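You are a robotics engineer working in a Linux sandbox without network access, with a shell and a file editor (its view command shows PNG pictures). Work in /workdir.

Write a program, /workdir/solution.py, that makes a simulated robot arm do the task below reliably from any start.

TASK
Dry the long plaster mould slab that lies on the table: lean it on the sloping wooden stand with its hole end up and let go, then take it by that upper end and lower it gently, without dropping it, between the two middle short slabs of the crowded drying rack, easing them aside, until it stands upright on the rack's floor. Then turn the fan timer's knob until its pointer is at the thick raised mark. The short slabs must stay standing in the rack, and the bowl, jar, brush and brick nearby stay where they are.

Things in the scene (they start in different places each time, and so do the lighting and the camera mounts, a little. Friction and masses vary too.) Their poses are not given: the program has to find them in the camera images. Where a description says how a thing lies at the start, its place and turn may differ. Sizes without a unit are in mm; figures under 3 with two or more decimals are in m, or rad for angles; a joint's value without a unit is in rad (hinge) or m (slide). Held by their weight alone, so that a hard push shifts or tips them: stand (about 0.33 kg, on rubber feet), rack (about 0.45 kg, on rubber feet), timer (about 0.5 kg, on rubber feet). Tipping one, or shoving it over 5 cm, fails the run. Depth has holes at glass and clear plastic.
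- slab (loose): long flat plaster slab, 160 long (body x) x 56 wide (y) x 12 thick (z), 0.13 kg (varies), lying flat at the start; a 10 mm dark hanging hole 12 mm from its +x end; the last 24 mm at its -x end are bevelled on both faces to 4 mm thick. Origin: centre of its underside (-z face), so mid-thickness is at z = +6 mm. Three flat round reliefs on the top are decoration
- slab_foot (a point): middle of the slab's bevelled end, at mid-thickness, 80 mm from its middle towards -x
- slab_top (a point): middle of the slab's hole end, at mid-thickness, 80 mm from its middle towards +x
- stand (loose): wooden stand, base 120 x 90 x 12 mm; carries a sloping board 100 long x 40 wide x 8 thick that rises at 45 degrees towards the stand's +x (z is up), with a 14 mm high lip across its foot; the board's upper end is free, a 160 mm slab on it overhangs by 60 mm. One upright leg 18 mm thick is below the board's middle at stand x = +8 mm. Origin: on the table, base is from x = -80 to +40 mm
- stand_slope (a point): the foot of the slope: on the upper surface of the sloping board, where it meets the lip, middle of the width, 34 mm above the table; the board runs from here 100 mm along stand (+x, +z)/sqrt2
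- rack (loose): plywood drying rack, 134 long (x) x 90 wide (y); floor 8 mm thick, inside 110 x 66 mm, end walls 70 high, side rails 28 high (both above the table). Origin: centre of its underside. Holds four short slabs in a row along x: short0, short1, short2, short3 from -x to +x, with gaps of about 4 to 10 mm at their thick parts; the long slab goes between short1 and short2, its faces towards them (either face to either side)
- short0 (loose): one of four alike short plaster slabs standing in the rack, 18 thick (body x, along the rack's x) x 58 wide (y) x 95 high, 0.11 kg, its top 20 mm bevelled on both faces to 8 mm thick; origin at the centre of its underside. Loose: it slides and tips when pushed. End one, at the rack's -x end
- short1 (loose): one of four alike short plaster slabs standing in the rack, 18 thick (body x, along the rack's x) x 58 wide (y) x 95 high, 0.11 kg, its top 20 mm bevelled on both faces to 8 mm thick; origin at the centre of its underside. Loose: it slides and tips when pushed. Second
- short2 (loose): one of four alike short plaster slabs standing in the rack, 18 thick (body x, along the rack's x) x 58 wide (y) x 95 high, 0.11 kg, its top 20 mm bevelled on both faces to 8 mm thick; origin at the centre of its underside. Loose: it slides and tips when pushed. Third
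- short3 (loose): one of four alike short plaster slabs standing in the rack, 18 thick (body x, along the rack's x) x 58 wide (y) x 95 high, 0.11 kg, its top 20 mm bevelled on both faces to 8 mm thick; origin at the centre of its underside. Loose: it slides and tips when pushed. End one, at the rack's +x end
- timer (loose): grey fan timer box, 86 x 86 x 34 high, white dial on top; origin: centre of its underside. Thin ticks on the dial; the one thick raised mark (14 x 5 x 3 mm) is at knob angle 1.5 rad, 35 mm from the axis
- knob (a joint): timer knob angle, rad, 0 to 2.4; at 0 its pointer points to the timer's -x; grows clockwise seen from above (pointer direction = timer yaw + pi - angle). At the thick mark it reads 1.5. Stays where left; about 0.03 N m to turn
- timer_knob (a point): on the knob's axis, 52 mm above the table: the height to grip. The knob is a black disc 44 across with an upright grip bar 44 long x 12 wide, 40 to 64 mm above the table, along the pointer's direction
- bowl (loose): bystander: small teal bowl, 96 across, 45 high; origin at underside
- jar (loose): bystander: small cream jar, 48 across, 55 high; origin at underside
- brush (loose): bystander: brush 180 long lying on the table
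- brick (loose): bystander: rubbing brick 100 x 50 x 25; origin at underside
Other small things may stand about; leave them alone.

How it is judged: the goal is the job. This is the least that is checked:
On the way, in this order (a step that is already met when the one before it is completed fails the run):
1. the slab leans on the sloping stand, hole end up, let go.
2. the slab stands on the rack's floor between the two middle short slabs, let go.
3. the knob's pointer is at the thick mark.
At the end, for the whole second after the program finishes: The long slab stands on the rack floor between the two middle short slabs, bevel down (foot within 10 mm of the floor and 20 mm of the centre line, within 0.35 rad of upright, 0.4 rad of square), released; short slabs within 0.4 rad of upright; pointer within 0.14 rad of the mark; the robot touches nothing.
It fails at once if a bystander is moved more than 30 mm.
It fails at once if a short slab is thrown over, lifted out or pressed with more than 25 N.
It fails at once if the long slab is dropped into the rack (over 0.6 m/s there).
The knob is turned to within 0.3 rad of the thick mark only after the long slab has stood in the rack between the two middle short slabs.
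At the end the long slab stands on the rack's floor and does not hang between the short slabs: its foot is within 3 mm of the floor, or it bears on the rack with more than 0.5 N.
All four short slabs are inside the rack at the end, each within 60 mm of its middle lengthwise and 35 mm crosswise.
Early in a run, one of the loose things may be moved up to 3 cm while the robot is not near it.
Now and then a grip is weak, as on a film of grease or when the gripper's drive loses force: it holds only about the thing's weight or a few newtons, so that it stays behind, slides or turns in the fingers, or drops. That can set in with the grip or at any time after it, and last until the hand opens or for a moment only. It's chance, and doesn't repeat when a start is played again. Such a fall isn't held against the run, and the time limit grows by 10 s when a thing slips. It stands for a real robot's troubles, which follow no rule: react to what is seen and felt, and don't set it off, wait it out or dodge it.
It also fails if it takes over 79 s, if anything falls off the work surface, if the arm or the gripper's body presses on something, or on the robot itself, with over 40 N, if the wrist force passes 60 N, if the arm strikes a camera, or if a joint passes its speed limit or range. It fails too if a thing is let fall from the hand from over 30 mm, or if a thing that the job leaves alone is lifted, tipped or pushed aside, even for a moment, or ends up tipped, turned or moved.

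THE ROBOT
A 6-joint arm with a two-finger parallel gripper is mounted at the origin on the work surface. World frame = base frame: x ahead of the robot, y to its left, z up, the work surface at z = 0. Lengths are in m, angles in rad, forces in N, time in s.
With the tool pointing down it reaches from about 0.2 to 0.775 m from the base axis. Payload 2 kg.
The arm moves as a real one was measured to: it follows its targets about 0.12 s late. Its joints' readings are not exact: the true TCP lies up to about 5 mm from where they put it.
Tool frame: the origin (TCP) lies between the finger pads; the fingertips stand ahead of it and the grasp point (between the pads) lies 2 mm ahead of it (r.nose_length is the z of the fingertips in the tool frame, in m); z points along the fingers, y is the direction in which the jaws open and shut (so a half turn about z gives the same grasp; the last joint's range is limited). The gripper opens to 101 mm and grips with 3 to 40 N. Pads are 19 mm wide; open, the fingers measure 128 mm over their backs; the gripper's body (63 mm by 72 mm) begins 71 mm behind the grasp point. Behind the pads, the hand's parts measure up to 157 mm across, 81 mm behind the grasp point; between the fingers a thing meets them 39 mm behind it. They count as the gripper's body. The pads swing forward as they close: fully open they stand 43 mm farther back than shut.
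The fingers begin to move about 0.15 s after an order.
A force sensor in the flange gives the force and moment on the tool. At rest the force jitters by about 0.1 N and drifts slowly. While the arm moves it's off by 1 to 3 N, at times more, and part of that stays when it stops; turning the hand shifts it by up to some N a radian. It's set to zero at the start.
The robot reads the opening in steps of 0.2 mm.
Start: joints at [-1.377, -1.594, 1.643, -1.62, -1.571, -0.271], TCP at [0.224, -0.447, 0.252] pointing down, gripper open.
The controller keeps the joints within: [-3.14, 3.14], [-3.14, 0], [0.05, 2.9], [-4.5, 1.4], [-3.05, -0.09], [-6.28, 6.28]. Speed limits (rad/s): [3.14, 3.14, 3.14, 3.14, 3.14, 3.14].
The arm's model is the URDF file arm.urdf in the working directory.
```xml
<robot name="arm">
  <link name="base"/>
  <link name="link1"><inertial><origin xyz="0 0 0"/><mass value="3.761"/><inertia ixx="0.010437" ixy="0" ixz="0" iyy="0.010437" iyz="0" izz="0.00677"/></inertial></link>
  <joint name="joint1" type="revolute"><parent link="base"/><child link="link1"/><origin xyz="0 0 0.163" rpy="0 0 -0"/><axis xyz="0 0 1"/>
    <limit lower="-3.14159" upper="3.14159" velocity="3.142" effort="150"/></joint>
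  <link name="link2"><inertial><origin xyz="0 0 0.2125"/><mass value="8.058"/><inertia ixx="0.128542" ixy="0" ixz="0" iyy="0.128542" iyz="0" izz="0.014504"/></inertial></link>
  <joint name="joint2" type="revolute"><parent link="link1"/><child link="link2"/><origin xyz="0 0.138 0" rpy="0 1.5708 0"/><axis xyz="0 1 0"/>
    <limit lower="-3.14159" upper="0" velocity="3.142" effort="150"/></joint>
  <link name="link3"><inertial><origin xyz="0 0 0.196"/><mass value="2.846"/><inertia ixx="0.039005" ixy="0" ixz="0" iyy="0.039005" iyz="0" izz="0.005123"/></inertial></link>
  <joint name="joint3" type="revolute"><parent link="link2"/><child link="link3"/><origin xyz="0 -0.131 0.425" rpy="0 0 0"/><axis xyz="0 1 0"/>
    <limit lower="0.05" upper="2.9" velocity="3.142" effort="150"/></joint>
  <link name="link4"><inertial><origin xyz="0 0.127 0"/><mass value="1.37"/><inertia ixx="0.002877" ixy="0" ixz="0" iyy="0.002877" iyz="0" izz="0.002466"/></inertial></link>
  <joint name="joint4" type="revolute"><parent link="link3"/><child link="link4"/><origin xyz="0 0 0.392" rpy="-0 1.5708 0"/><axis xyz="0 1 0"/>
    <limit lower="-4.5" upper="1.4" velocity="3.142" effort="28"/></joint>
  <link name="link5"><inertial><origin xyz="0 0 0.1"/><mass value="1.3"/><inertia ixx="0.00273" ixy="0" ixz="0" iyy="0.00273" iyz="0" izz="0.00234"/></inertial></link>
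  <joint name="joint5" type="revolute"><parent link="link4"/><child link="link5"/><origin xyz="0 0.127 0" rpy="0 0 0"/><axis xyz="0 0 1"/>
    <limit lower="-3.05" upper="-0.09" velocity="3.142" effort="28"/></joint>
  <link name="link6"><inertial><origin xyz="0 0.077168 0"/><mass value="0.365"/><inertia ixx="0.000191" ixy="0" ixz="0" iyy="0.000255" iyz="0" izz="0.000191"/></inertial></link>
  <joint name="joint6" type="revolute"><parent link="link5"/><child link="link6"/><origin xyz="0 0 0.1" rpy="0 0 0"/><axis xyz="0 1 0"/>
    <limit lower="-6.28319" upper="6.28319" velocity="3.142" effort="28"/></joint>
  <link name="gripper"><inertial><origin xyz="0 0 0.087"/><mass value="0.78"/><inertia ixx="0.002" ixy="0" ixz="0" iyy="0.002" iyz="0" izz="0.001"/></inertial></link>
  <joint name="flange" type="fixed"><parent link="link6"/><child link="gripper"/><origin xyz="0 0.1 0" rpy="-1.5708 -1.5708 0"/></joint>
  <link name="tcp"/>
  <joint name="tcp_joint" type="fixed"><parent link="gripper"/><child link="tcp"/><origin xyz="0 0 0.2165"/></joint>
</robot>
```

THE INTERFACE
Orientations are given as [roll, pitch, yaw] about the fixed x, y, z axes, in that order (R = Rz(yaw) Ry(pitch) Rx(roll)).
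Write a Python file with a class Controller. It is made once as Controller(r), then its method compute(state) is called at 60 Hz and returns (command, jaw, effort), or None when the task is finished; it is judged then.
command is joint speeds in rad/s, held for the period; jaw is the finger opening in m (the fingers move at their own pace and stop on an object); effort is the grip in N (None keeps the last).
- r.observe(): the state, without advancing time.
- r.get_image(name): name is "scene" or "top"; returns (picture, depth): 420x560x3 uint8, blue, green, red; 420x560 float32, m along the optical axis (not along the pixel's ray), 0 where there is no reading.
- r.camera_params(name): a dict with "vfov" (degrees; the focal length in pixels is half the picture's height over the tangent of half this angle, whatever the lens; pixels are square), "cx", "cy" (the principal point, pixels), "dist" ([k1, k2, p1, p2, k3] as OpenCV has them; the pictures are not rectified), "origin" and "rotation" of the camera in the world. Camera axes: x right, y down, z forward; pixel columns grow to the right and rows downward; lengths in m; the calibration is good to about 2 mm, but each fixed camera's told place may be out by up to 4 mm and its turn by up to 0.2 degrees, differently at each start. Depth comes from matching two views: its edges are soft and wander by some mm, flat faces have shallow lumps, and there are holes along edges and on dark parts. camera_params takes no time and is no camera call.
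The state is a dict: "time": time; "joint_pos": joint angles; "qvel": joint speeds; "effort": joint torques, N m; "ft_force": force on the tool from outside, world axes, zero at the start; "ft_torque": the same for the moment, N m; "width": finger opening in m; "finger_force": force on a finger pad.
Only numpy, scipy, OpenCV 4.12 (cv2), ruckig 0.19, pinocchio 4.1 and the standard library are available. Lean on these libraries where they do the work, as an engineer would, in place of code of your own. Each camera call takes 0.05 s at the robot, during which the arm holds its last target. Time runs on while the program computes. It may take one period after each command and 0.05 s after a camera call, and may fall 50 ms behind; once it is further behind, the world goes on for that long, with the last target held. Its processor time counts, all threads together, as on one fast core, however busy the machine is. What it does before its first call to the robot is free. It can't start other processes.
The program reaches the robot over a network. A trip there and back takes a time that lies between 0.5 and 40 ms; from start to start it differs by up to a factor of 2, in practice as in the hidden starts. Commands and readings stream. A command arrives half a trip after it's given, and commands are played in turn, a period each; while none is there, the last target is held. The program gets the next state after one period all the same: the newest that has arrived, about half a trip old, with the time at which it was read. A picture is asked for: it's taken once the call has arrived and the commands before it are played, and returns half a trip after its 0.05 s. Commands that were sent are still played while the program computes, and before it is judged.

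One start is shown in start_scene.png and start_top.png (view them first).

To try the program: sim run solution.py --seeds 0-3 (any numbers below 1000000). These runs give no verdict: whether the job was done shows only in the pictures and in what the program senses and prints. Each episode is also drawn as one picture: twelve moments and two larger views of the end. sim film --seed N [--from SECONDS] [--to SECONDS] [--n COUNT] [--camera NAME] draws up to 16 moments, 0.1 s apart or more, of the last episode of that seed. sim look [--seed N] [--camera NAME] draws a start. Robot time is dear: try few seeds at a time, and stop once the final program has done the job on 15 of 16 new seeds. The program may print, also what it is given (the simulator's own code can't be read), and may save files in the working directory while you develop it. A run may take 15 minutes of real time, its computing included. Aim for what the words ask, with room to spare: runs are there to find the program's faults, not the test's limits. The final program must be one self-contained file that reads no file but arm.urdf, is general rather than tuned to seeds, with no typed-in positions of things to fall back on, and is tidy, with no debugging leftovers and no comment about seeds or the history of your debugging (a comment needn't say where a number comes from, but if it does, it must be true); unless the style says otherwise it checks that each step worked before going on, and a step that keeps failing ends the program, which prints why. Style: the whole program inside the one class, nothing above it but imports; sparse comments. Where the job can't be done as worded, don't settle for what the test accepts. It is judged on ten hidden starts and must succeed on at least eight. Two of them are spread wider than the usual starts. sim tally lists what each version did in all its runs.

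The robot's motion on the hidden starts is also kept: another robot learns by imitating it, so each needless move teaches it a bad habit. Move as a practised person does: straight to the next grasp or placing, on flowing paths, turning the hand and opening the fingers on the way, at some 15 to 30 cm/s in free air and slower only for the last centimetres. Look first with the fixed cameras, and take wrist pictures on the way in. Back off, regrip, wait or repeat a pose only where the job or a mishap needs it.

View /workdir/start_scene.png

View /workdir/start_top.png

```bash
cd /workdir; ls -la; sim --help; nproc; python -V; python -c "import matplotlib; print(matplotlib.__version__)"
```

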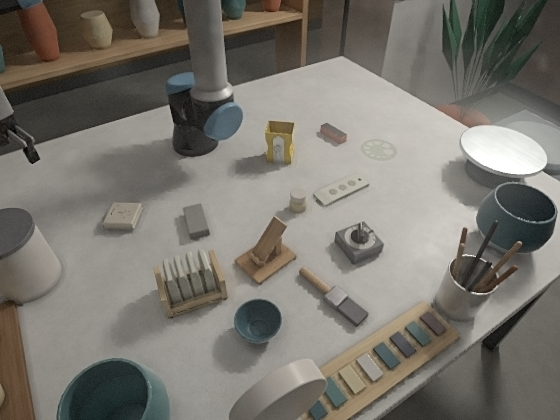

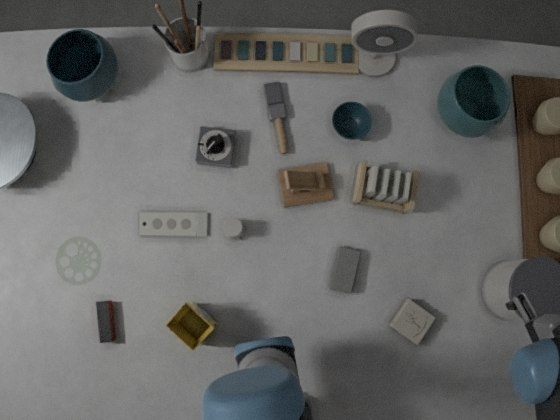

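```text
total 628
drwxr-xr-x  3 agent agent   4096 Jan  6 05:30 .
drwxr-xr-x 23 root  root    4096 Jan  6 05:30 ..
-rw-r--r--  1 agent agent   2854 Jan  1  1970 arm.urdf
drwxr-xr-x  2 agent agent   4096 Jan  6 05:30 pics
-rw-r--r--  1 agent agent 316898 Jan  1  1970 start_scene.png
-rw-r--r--  1 agent agent 306728 Jan  1  1970 start_top.png
usage: sim [-h] {run,look,film,tally} ...

positional arguments:
  {run,look,film,tally}

options:
  -h, --help            show this help message and exit
4
Python 3.13.15
Traceback (most recent call last):
  File "<string>", line 1, in <module>
    import matplotlib; print(matplotlib.__version__)
    ^^^^^^^^^^^^^^^^^
ModuleNotFoundError: No module named 'matplotlib'
```

```bash
cd /workdir; for c in run look film tally; do sim $c --help; done; ls pics; python -c "import cv2, scipy, numpy, ruckig, pinocchio; print(cv2.__version__, scipy.__version__, numpy.__version__)"; pip list 2>/dev/null
```

```text
usage: sim run [-h] [--seeds SEEDS] [--film] program

positional arguments:
  program

options:
  -h, --help     show this help message and exit
  --seeds SEEDS
  --film
usage: sim look [-h] [--seed SEED] [--camera CAMERA]

options:
  -h, --help       show this help message and exit
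  --seed SEED
  --camera CAMERA
usage: sim film [-h] [--seed SEED] [--from START] [--to STOP] [--n N]
                [--camera CAMERA]

options:
  -h, --help       show this help message and exit
  --seed SEED
  --from START
  --to STOP
  --n N
  --camera CAMERA
usage: sim tally [-h] [program]

positional arguments:
  program

options:
  -h, --help  show this help message and exit
4.12.0 1.16.1 2.3.5
```

```bash
cd /workdir; mkdir -p data; cat > cap.py <<'E'
import numpy as np, pickle, glob
class Controller:
    def __init__(s, r):
        s.r=r
        print([a for a in dir(r) if not a.startswith('_')], r.nose_length)
        d={'state':r.observe()}
        for n in ('top','scene'):
            d[n]=[r.get_image(n) for _ in range(3)]
            d[n+'_p']=r.camera_params(n)
        print(d['state'],d['top_p'],d['scene_p'], r.observe()['time'])
        k=len(glob.glob('/workdir/data/c*.pkl'))
        pickle.dump(d,open('/workdir/data/c%03d.pkl'%k,'wb'))
    def compute(s, st): return None
E
time sim run cap.py --seeds 0; ls data pics
```

```text
seed 0: ran (1.73 s)
  peaks (forces smoothed over 0.04 s; joint_speed as a share of its limit): {'wrist_N': 0.04, 'joint_speed': 0.0}
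  printed:
    ['Unreachable', 'camera_params', 'get_image', 'nose_length', 'observe'] 0.017
    {'time': 0.0, 'joint_pos': array([-1.3773  , -1.5939  ,  1.6434  , -1.6203  , -1.5708  , -0.271308]), 'qvel': array([ 1.06398963e-03, -6.69758272e-04, -2.98434248e-03, -1.18524057e-03,
           -2.51334968e-03, -2.04530338e-05]), 'effort': array([ 3.36106954e-03, -2.15815651e+01, -2.24988919e+01, -2.39326069e+00,
           -1.67767043e-03,  2.06882081e-03]), 'ft_force': array([0., 0., 0.]), 'ft_torque': array([-4.06850435e-05, -5.72451560e-04,  3.46281902e-04]), 'finger_force': 0.0, 'width': 0.100812} {'vfov': 44.54065447924622, 'cx': 279.9695430065904, 'cy': 204.23241474781625, 'dist': array([-0.1841152,  0.       ,  0.       ,  0.       ,  0.       ]), 'origin': array([0.28712137, 0.01806328, 1.1846672 ]), 'rotation': array([-2.96090602e+00, -1.89353714e-03, -1.57667334e+00])} {'vfov': 57.26381983163459, 'cx': 277.5603502880206, 'cy': 215.19432993446307, 'dist': array([-0.05546334,  0.        ,  0.        ,  0.        ,  0.        ]), 'origin': array([ 1.03199609, -0.30370966,  0.73293772]), 'rotation': array([-2.38248268, -0.00272119,  1.02974598])} 0.425
1 run
data:
c000.pkl

pics:

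real	0m3.838s
user	0m0.022s
sys	0m0.004s
```

```bash
cd /workdir; sed -i '/print/d' cap.py; time sim run cap.py --seeds 1-23 | grep -c ran; ls data pics
cat > ortho.py <<'E'
import numpy as np, cv2, pickle
from scipy.spatial.transform import Rotation as Rot
def load(k): return pickle.load(open('data/c%03d.pkl'%k,'rb'))
def cam(p):
    f=210/np.tan(np.radians(p['vfov'])/2)
    K=np.array([[f,0,p['cx']],[0,f,p['cy']],[0,0,1]])
    return K,np.array(p['dist']),Rot.from_euler('xyz',p['rotation']).as_matrix(),np.array(p['origin'])
def cloud(p,d):
    K,D,R,o=cam(p)
    u,v=np.meshgrid(np.arange(560.),np.arange(420.))
    n=cv2.undistortPointsIter(np.stack([u,v],-1).reshape(-1,1,2),K,D,None,None,(3,20,1e-9)).reshape(420,560,2)
    return (np.dstack([n,np.ones((420,560))])*d[...,None])@R.T+o
def proj(p,P):
    K,D,R,o=cam(p)
    c=(P-o)@R; n=c[...,:2]/c[...,2:]; r2=(n**2).sum(-1,keepdims=True)
    return n*(1+D[0]*r2)*K[0,0]+K[:2,2]
E
python - <<'E'
from ortho import *
for n in('top','scene'):
  for j in range(2):
    ims=[load(k)[n][0][0] for k in range(12*j,12*j+12)]
    cv2.imwrite(f'm_{n}{j}.png',np.vstack([np.hstack(ims[i:i+3]) for i in range(0,12,3)]))
d=load(0)
out=[]
for n in('top','scene'):
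    im,dp=d[n][0]
    P=cloud(d[n+'_p'],dp)
    h=cv2.applyColorMap(np.clip((P[...,2]+.01)/.12*255,0,255).astype('u1'),cv2.COLORMAP_TURBO); h[dp==0]=0
    h2=cv2.applyColorMap(np.clip((P[...,2]+.01)/.03*255,0,255).astype('u1'),cv2.COLORMAP_TURBO); h2[dp==0]=0
    out.append(np.hstack([im,h,h2]))
    a,b=d[n][0][1],d[n][1][1]; m=(a>0)&(b>0); print(np.median(abs(a-b)[m]))
cv2.imwrite('a.png',np.vstack(out))
E
```

View /workdir/a.png

View /workdir/m_top0.png

View /workdir/m_top1.png

View /workdir/m_scene0.png

```text
23
data:
c000.pkl
c001.pkl
c002.pkl
c003.pkl
c004.pkl
c005.pkl
c006.pkl
c007.pkl
c008.pkl
c009.pkl
c010.pkl
c011.pkl
c012.pkl
c013.pkl
c014.pkl
c015.pkl
c016.pkl
c017.pkl
c018.pkl
c019.pkl
c020.pkl
c021.pkl
c022.pkl
c023.pkl

pics:
0.0027315617
0.0026687682

real	0m28.256s
user	0m0.016s
sys	0m0.011s
```

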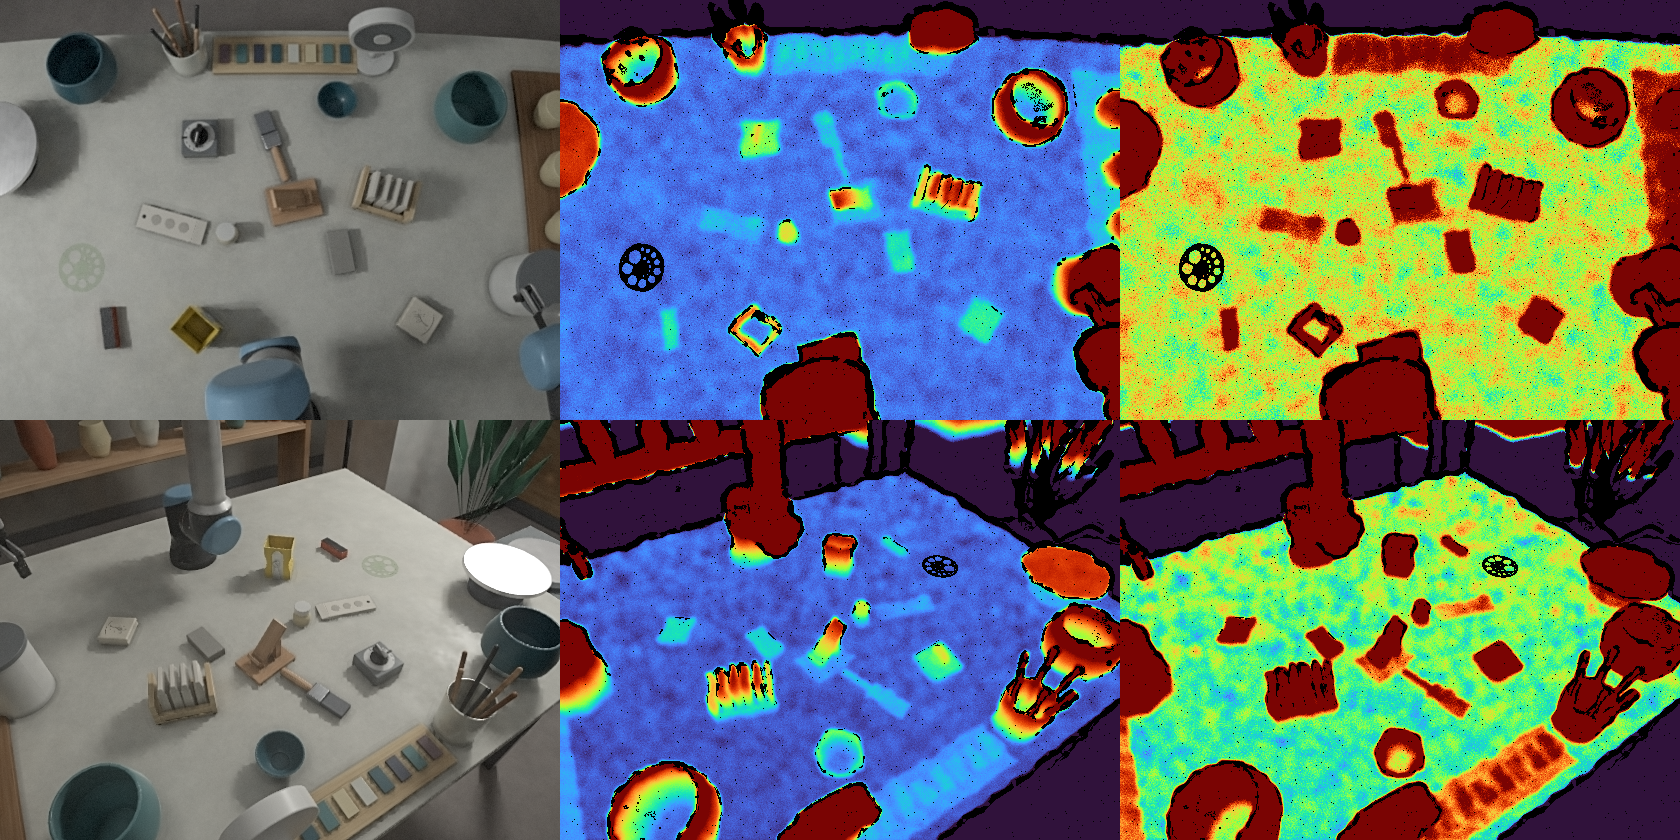

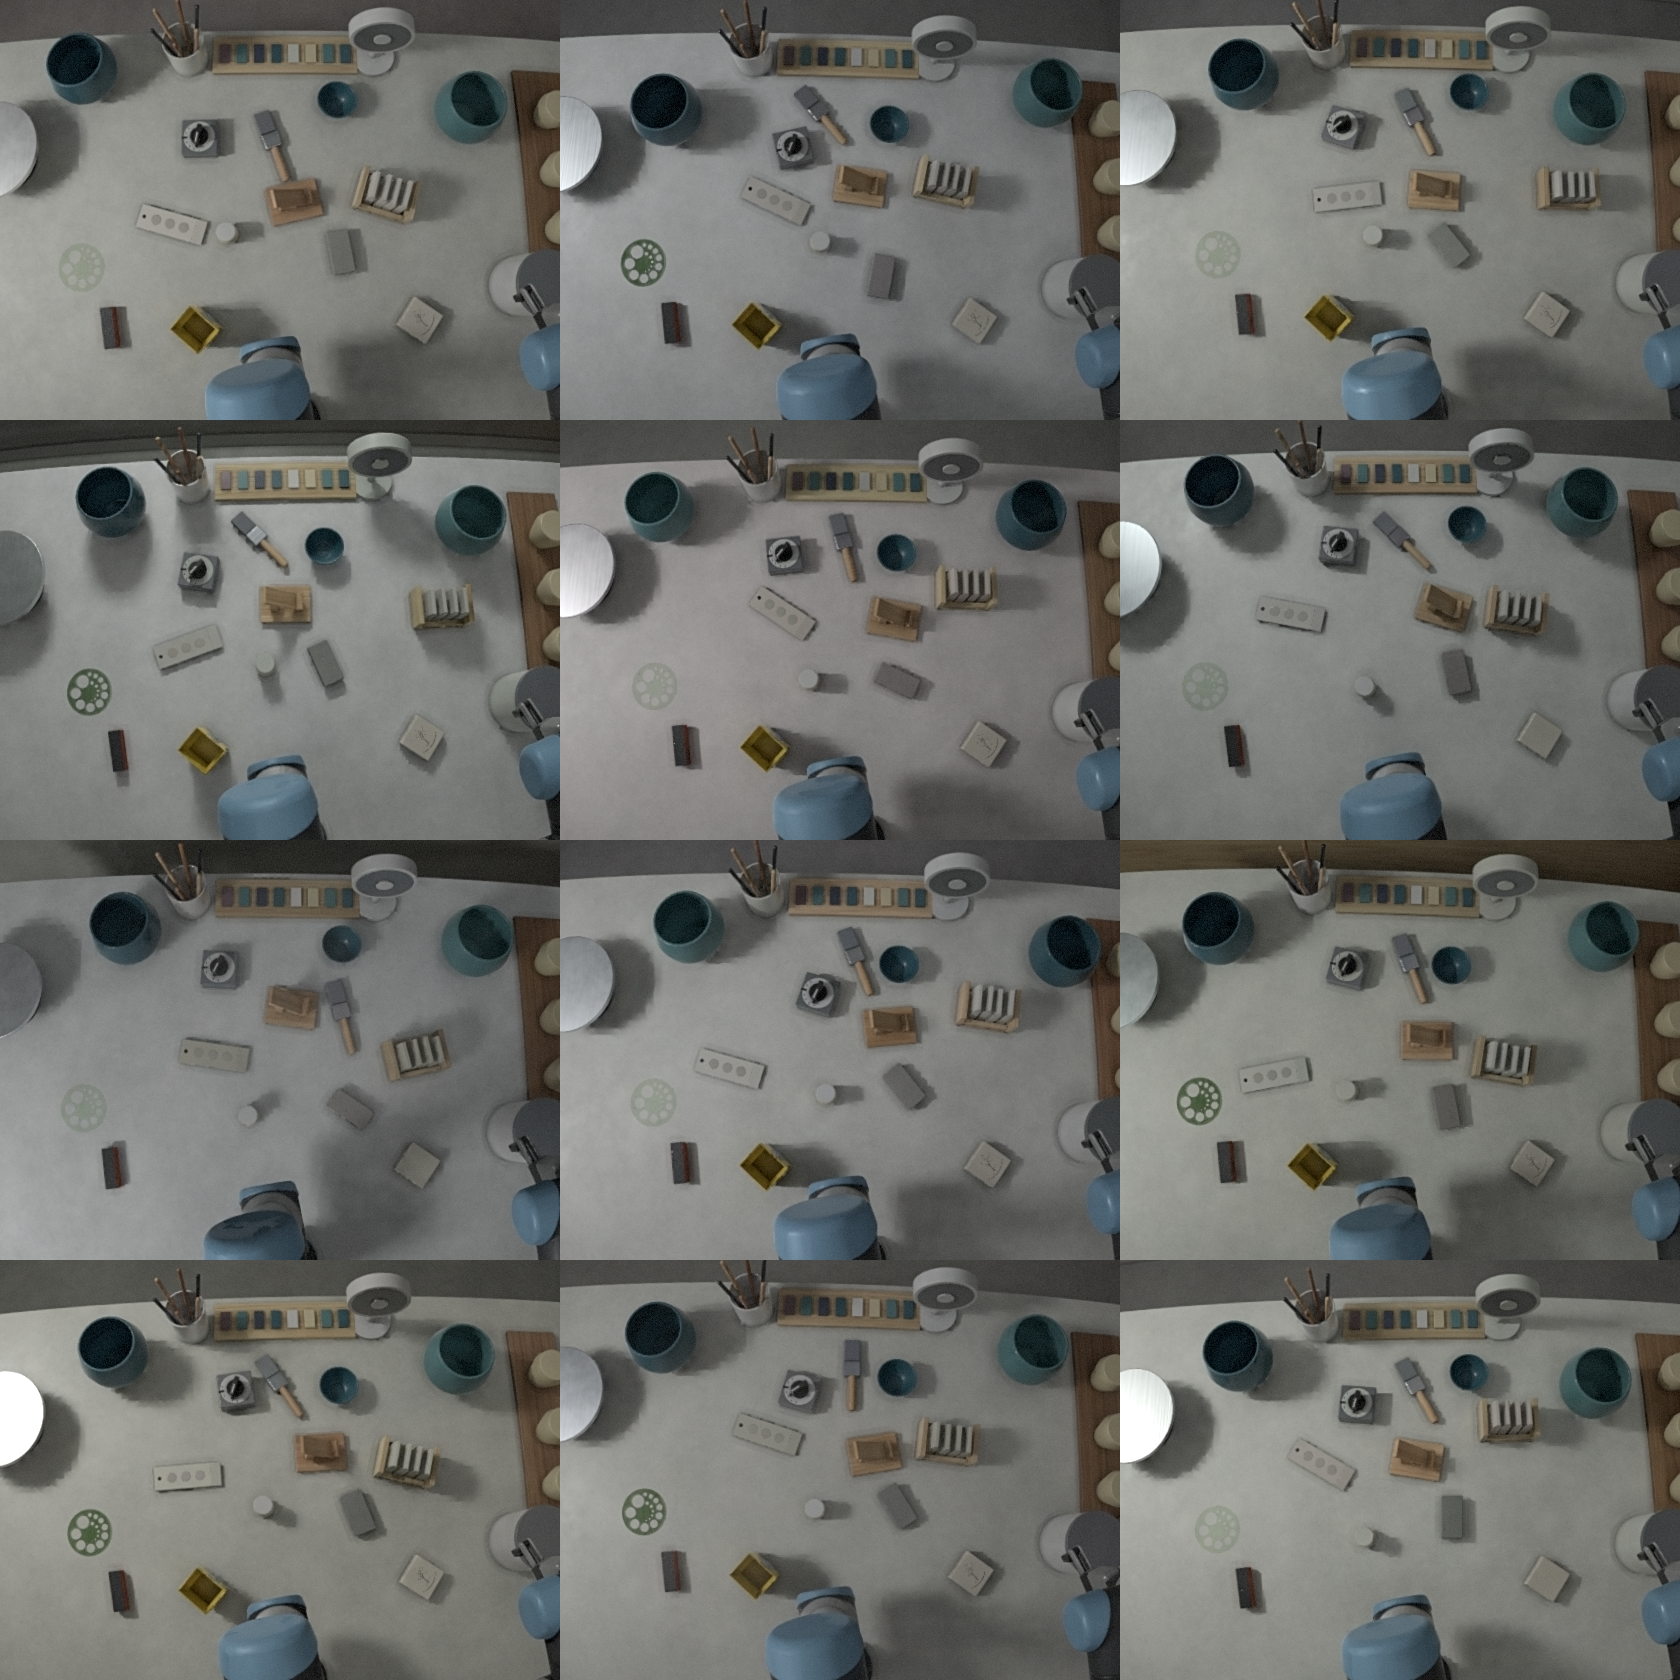

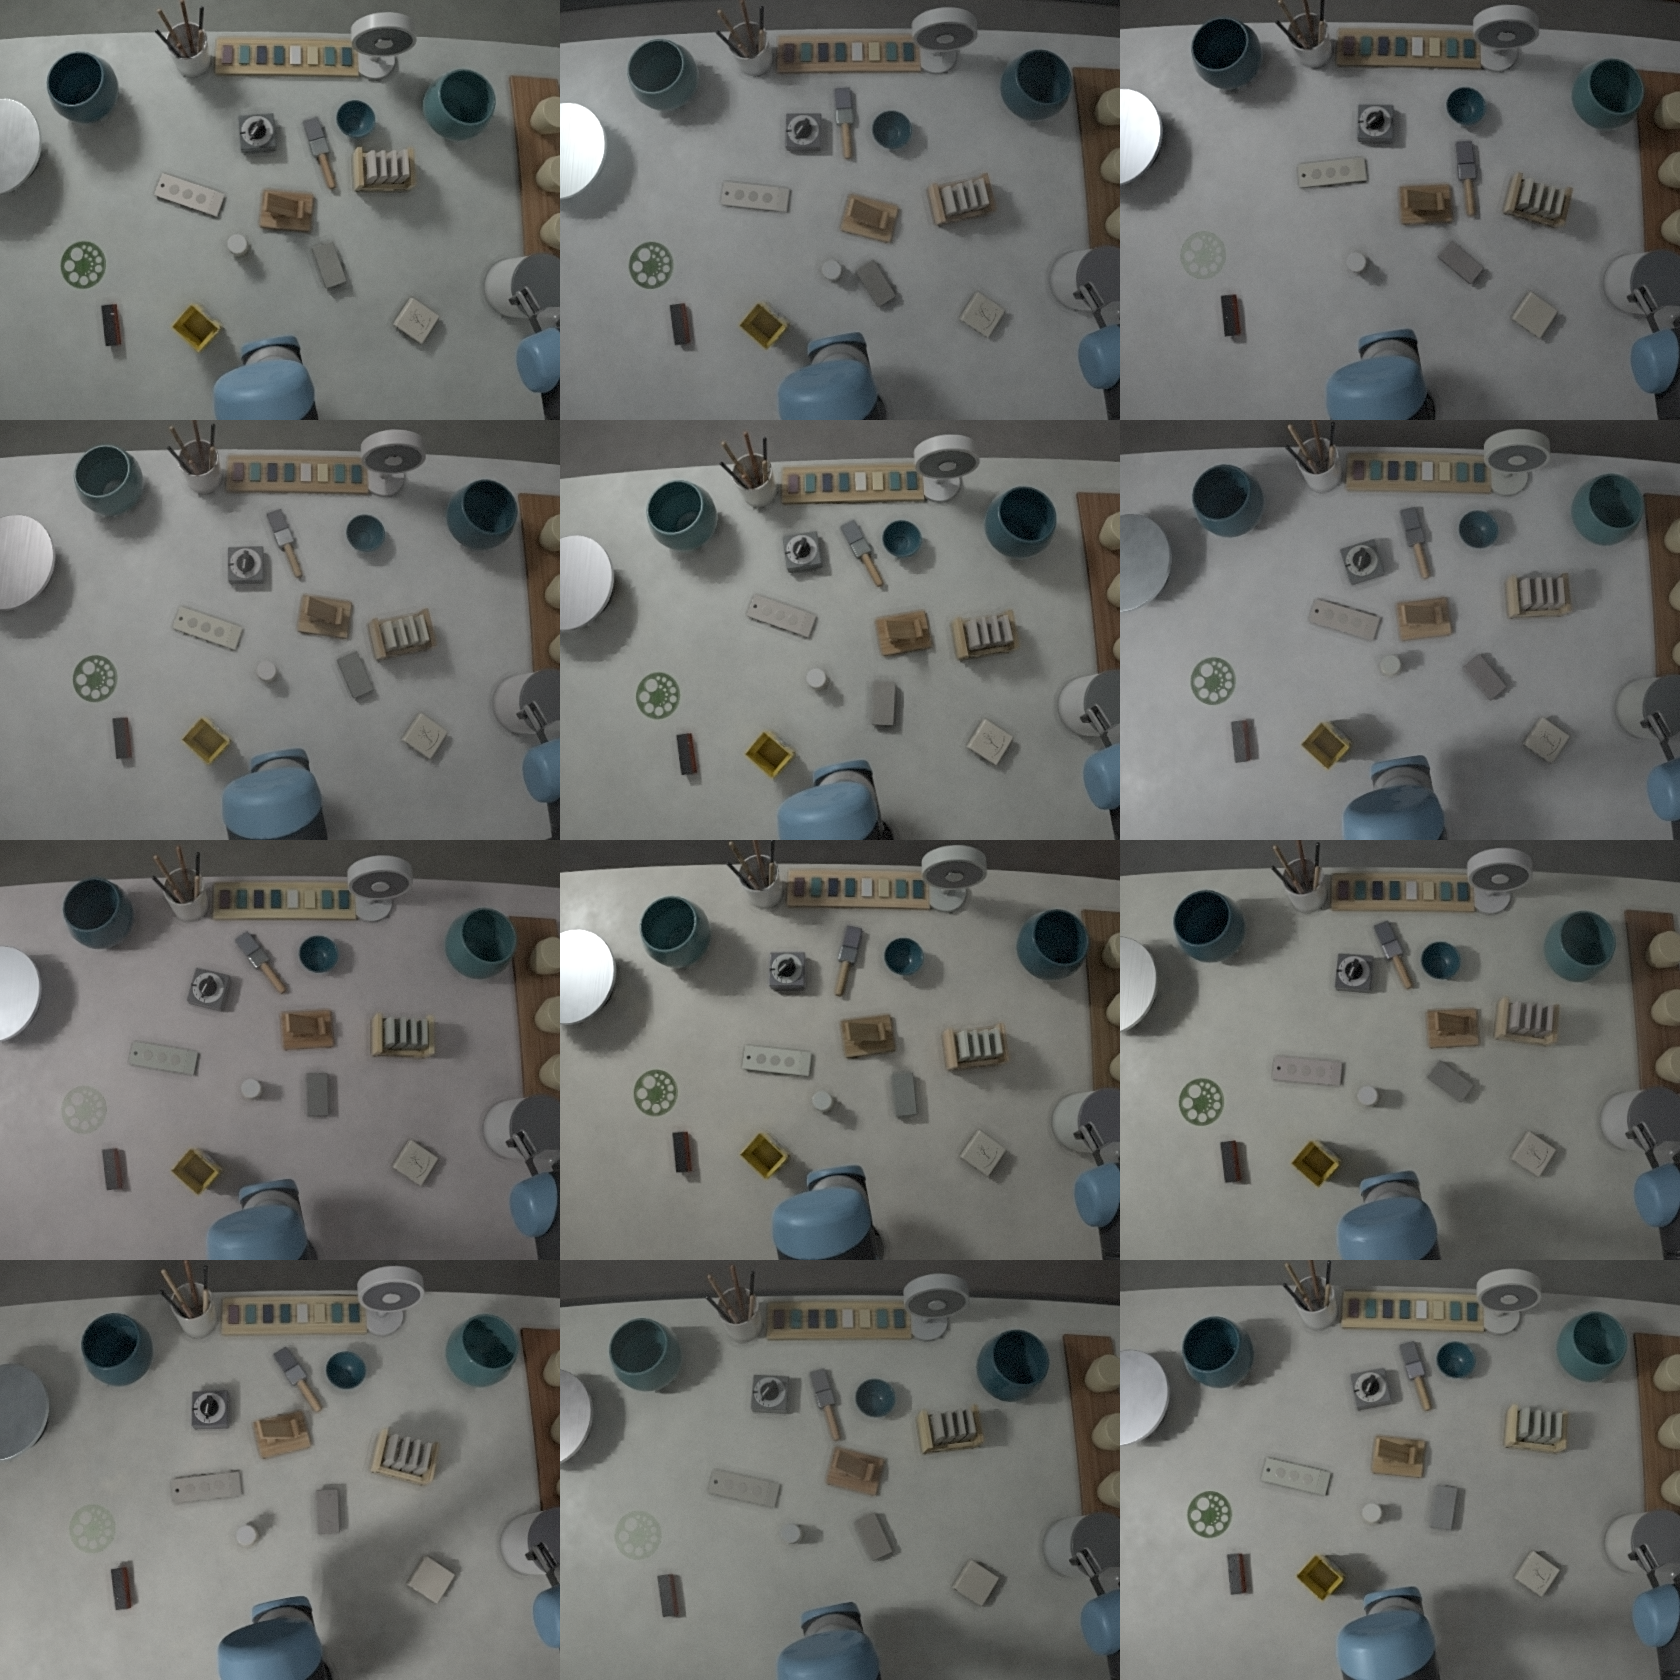

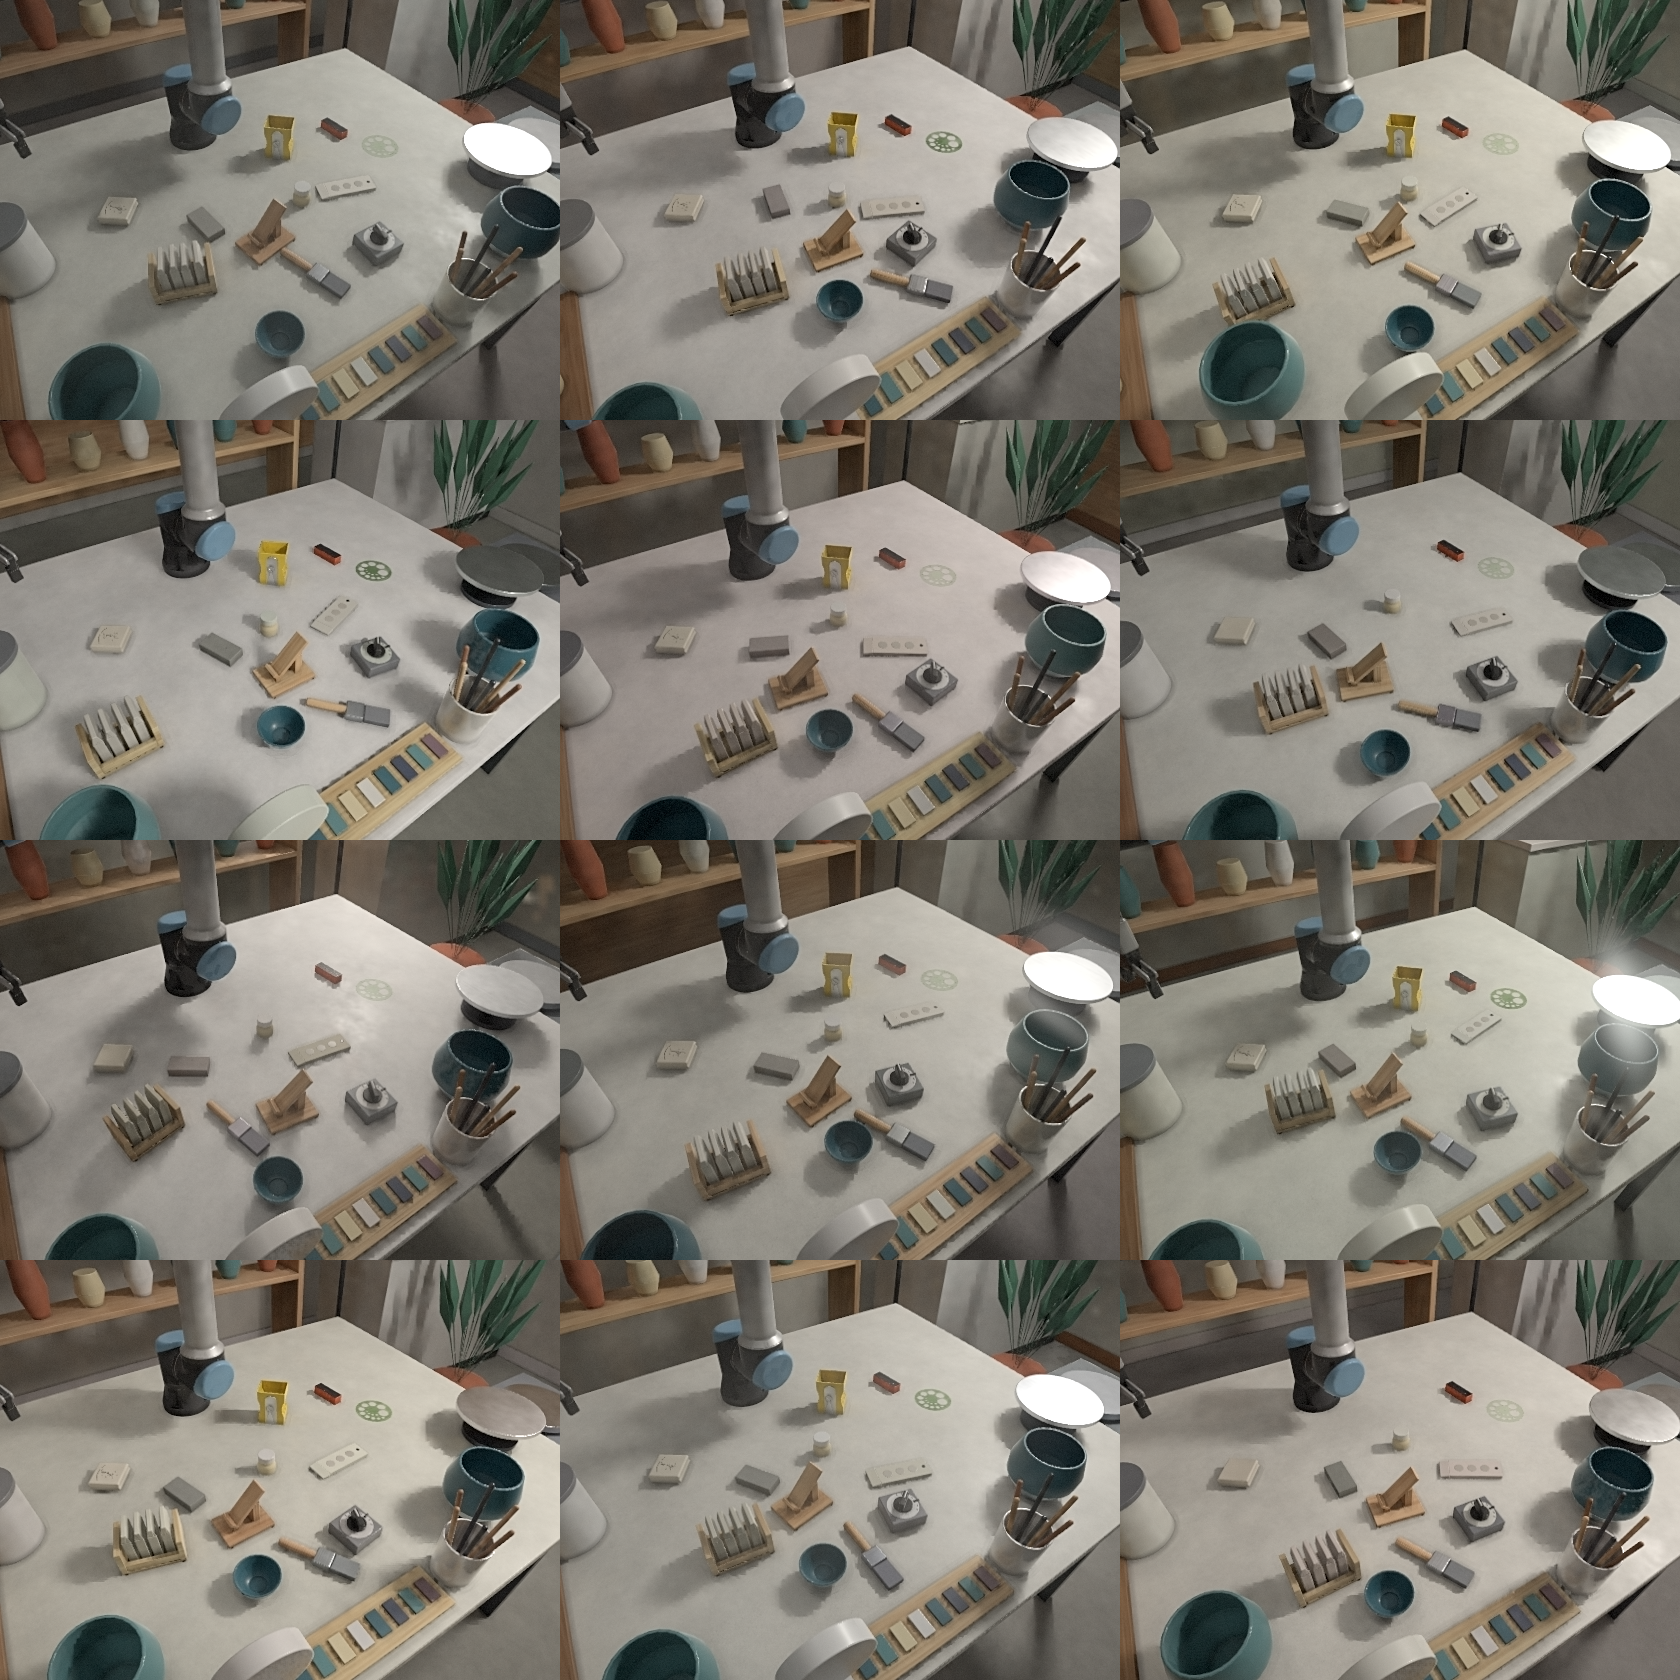

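```bash
cd /workdir; python - <<'E'
from ortho import *
d=load(0)
rows=[]
for n,cs in(('top',[(172,222),(293,198),(387,193),(200,138)]),('scene',[(346,186),(265,233),(182,273),(378,243)])):
    im=np.mean([x[0] for x in d[n]],0).astype('u1'); dp=d[n][0][1]
    P=cloud(d[n+'_p'],dp)
    h=cv2.applyColorMap(np.clip((P[...,2]+.01)/.12*255,0,255).astype('u1'),cv2.COLORMAP_TURBO); h[dp==0]=0
    for I in (cv2.convertScaleAbs(im,alpha=1.4),h):
        rows.append(np.hstack([cv2.resize(I[v-45:v+45,u-45:u+45],None,fx=5,fy=5,interpolation=cv2.INTER_CUBIC) for u,v in cs]))
cv2.imwrite('a.png',np.vstack(rows))
for k in range(24):
    d=load(k); s=''
    for n in('top','scene'):
        dp=d[n][0][1];P=cloud(d[n+'_p'],dp)
        m=(dp>0)&(abs(P[...,2])<.012)&(P[...,0]>.15)&(P[...,0]<.75)&(abs(P[...,1])<.45)
        Q=P[m];A=np.c_[np.ones(len(Q)),Q[:,0]-.5,Q[:,1]]
        c=np.linalg.lstsq(A,Q[:,2],rcond=None)[0]
        s+=f'{n} {np.round(c*1000,1)} sd {np.std(Q[:,2]-A@c)*1000:.1f}  '
    print(s)
E
```

View /workdir/a.png

```text
top [ 6.3 -1.1  0.5] sd 2.8  scene [ 2.7 -2.2  2.9] sd 2.7  
top [5.6 2.3 0.5] sd 3.0  scene [2.6 2.6 3.5] sd 2.8  
top [ 6.4  0.1 -1.7] sd 2.9  scene [-0.7  3.4 -1.3] sd 3.5  
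top [ 6.7 -1.4  2.2] sd 2.8  scene [-2.2  2.1  2.2] sd 3.7  
top [ 2.9 -0.5 -0.6] sd 3.4  scene [2.5 0.2 0.3] sd 2.7  
top [-0.8  1.3 -0.2] sd 3.7  scene [ 2.4  0.4 -0.9] sd 2.7  
top [-1.8  1.7 -3. ] sd 3.9  scene [-2.4  2.9 -0.3] sd 3.6  
top [-1.6  2.2  0.3] sd 3.9  scene [3.  0.9 0.7] sd 2.5  
top [ 6.7 -0.3  0.2] sd 2.8  scene [-1.2  2.7 -2.7] sd 3.3  
top [ 1.6  0.6 -0.5] sd 3.7  scene [2.6 2.9 1.7] sd 2.8  
top [ 0.2 -0.8  2.7] sd 3.7  scene [2.5 4.1 0.8] sd 2.6  
top [ 2.9  0.3 -1.3] sd 3.4  scene [ 2.4 -0.3 -0.8] sd 2.8  
top [-3.2  3.1  3. ] sd 4.2  scene [-3.   6.1 -2.3] sd 4.0  
top [ 5.1  2.7 -0.5] sd 3.1  scene [ 4.2  2.  -1. ] sd 2.5  
top [ 1.6  1.5 -1.1] sd 3.4  scene [1.4 2.  2.7] sd 2.9  
top [-5.7 -1.2  0.8] sd 4.3  scene [-1.3  1.9  2.6] sd 3.5  
top [-5.7  1.6 -1.9] sd 4.4  scene [-0.2  1.4  0.4] sd 3.5  
top [ 0.6 -0.3  1.6] sd 3.6  scene [ 2.3  2.6 -0.5] sd 2.7  
top [-3.5 -0.1  1.6] sd 4.0  scene [ 4.5 -0.1  0.5] sd 2.4  
top [-5.2  2.   2.1] sd 4.3  scene [-3.2  1.9  1.4] sd 3.8  
top [-5.3  1.1 -2. ] sd 4.3  scene [-0.7  4.4 -2.5] sd 3.5  
top [4.2 1.6 0.2] sd 3.2  scene [ 2.8 -0.9  0.5] sd 2.8  
top [3.8 2.6 2.5] sd 3.2  scene [1.9 2.8 1.5] sd 3.0  
top [ 4.  -0.4  0.1] sd 3.3  scene [ 2.4  0.6 -0.2] sd 2.8
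```

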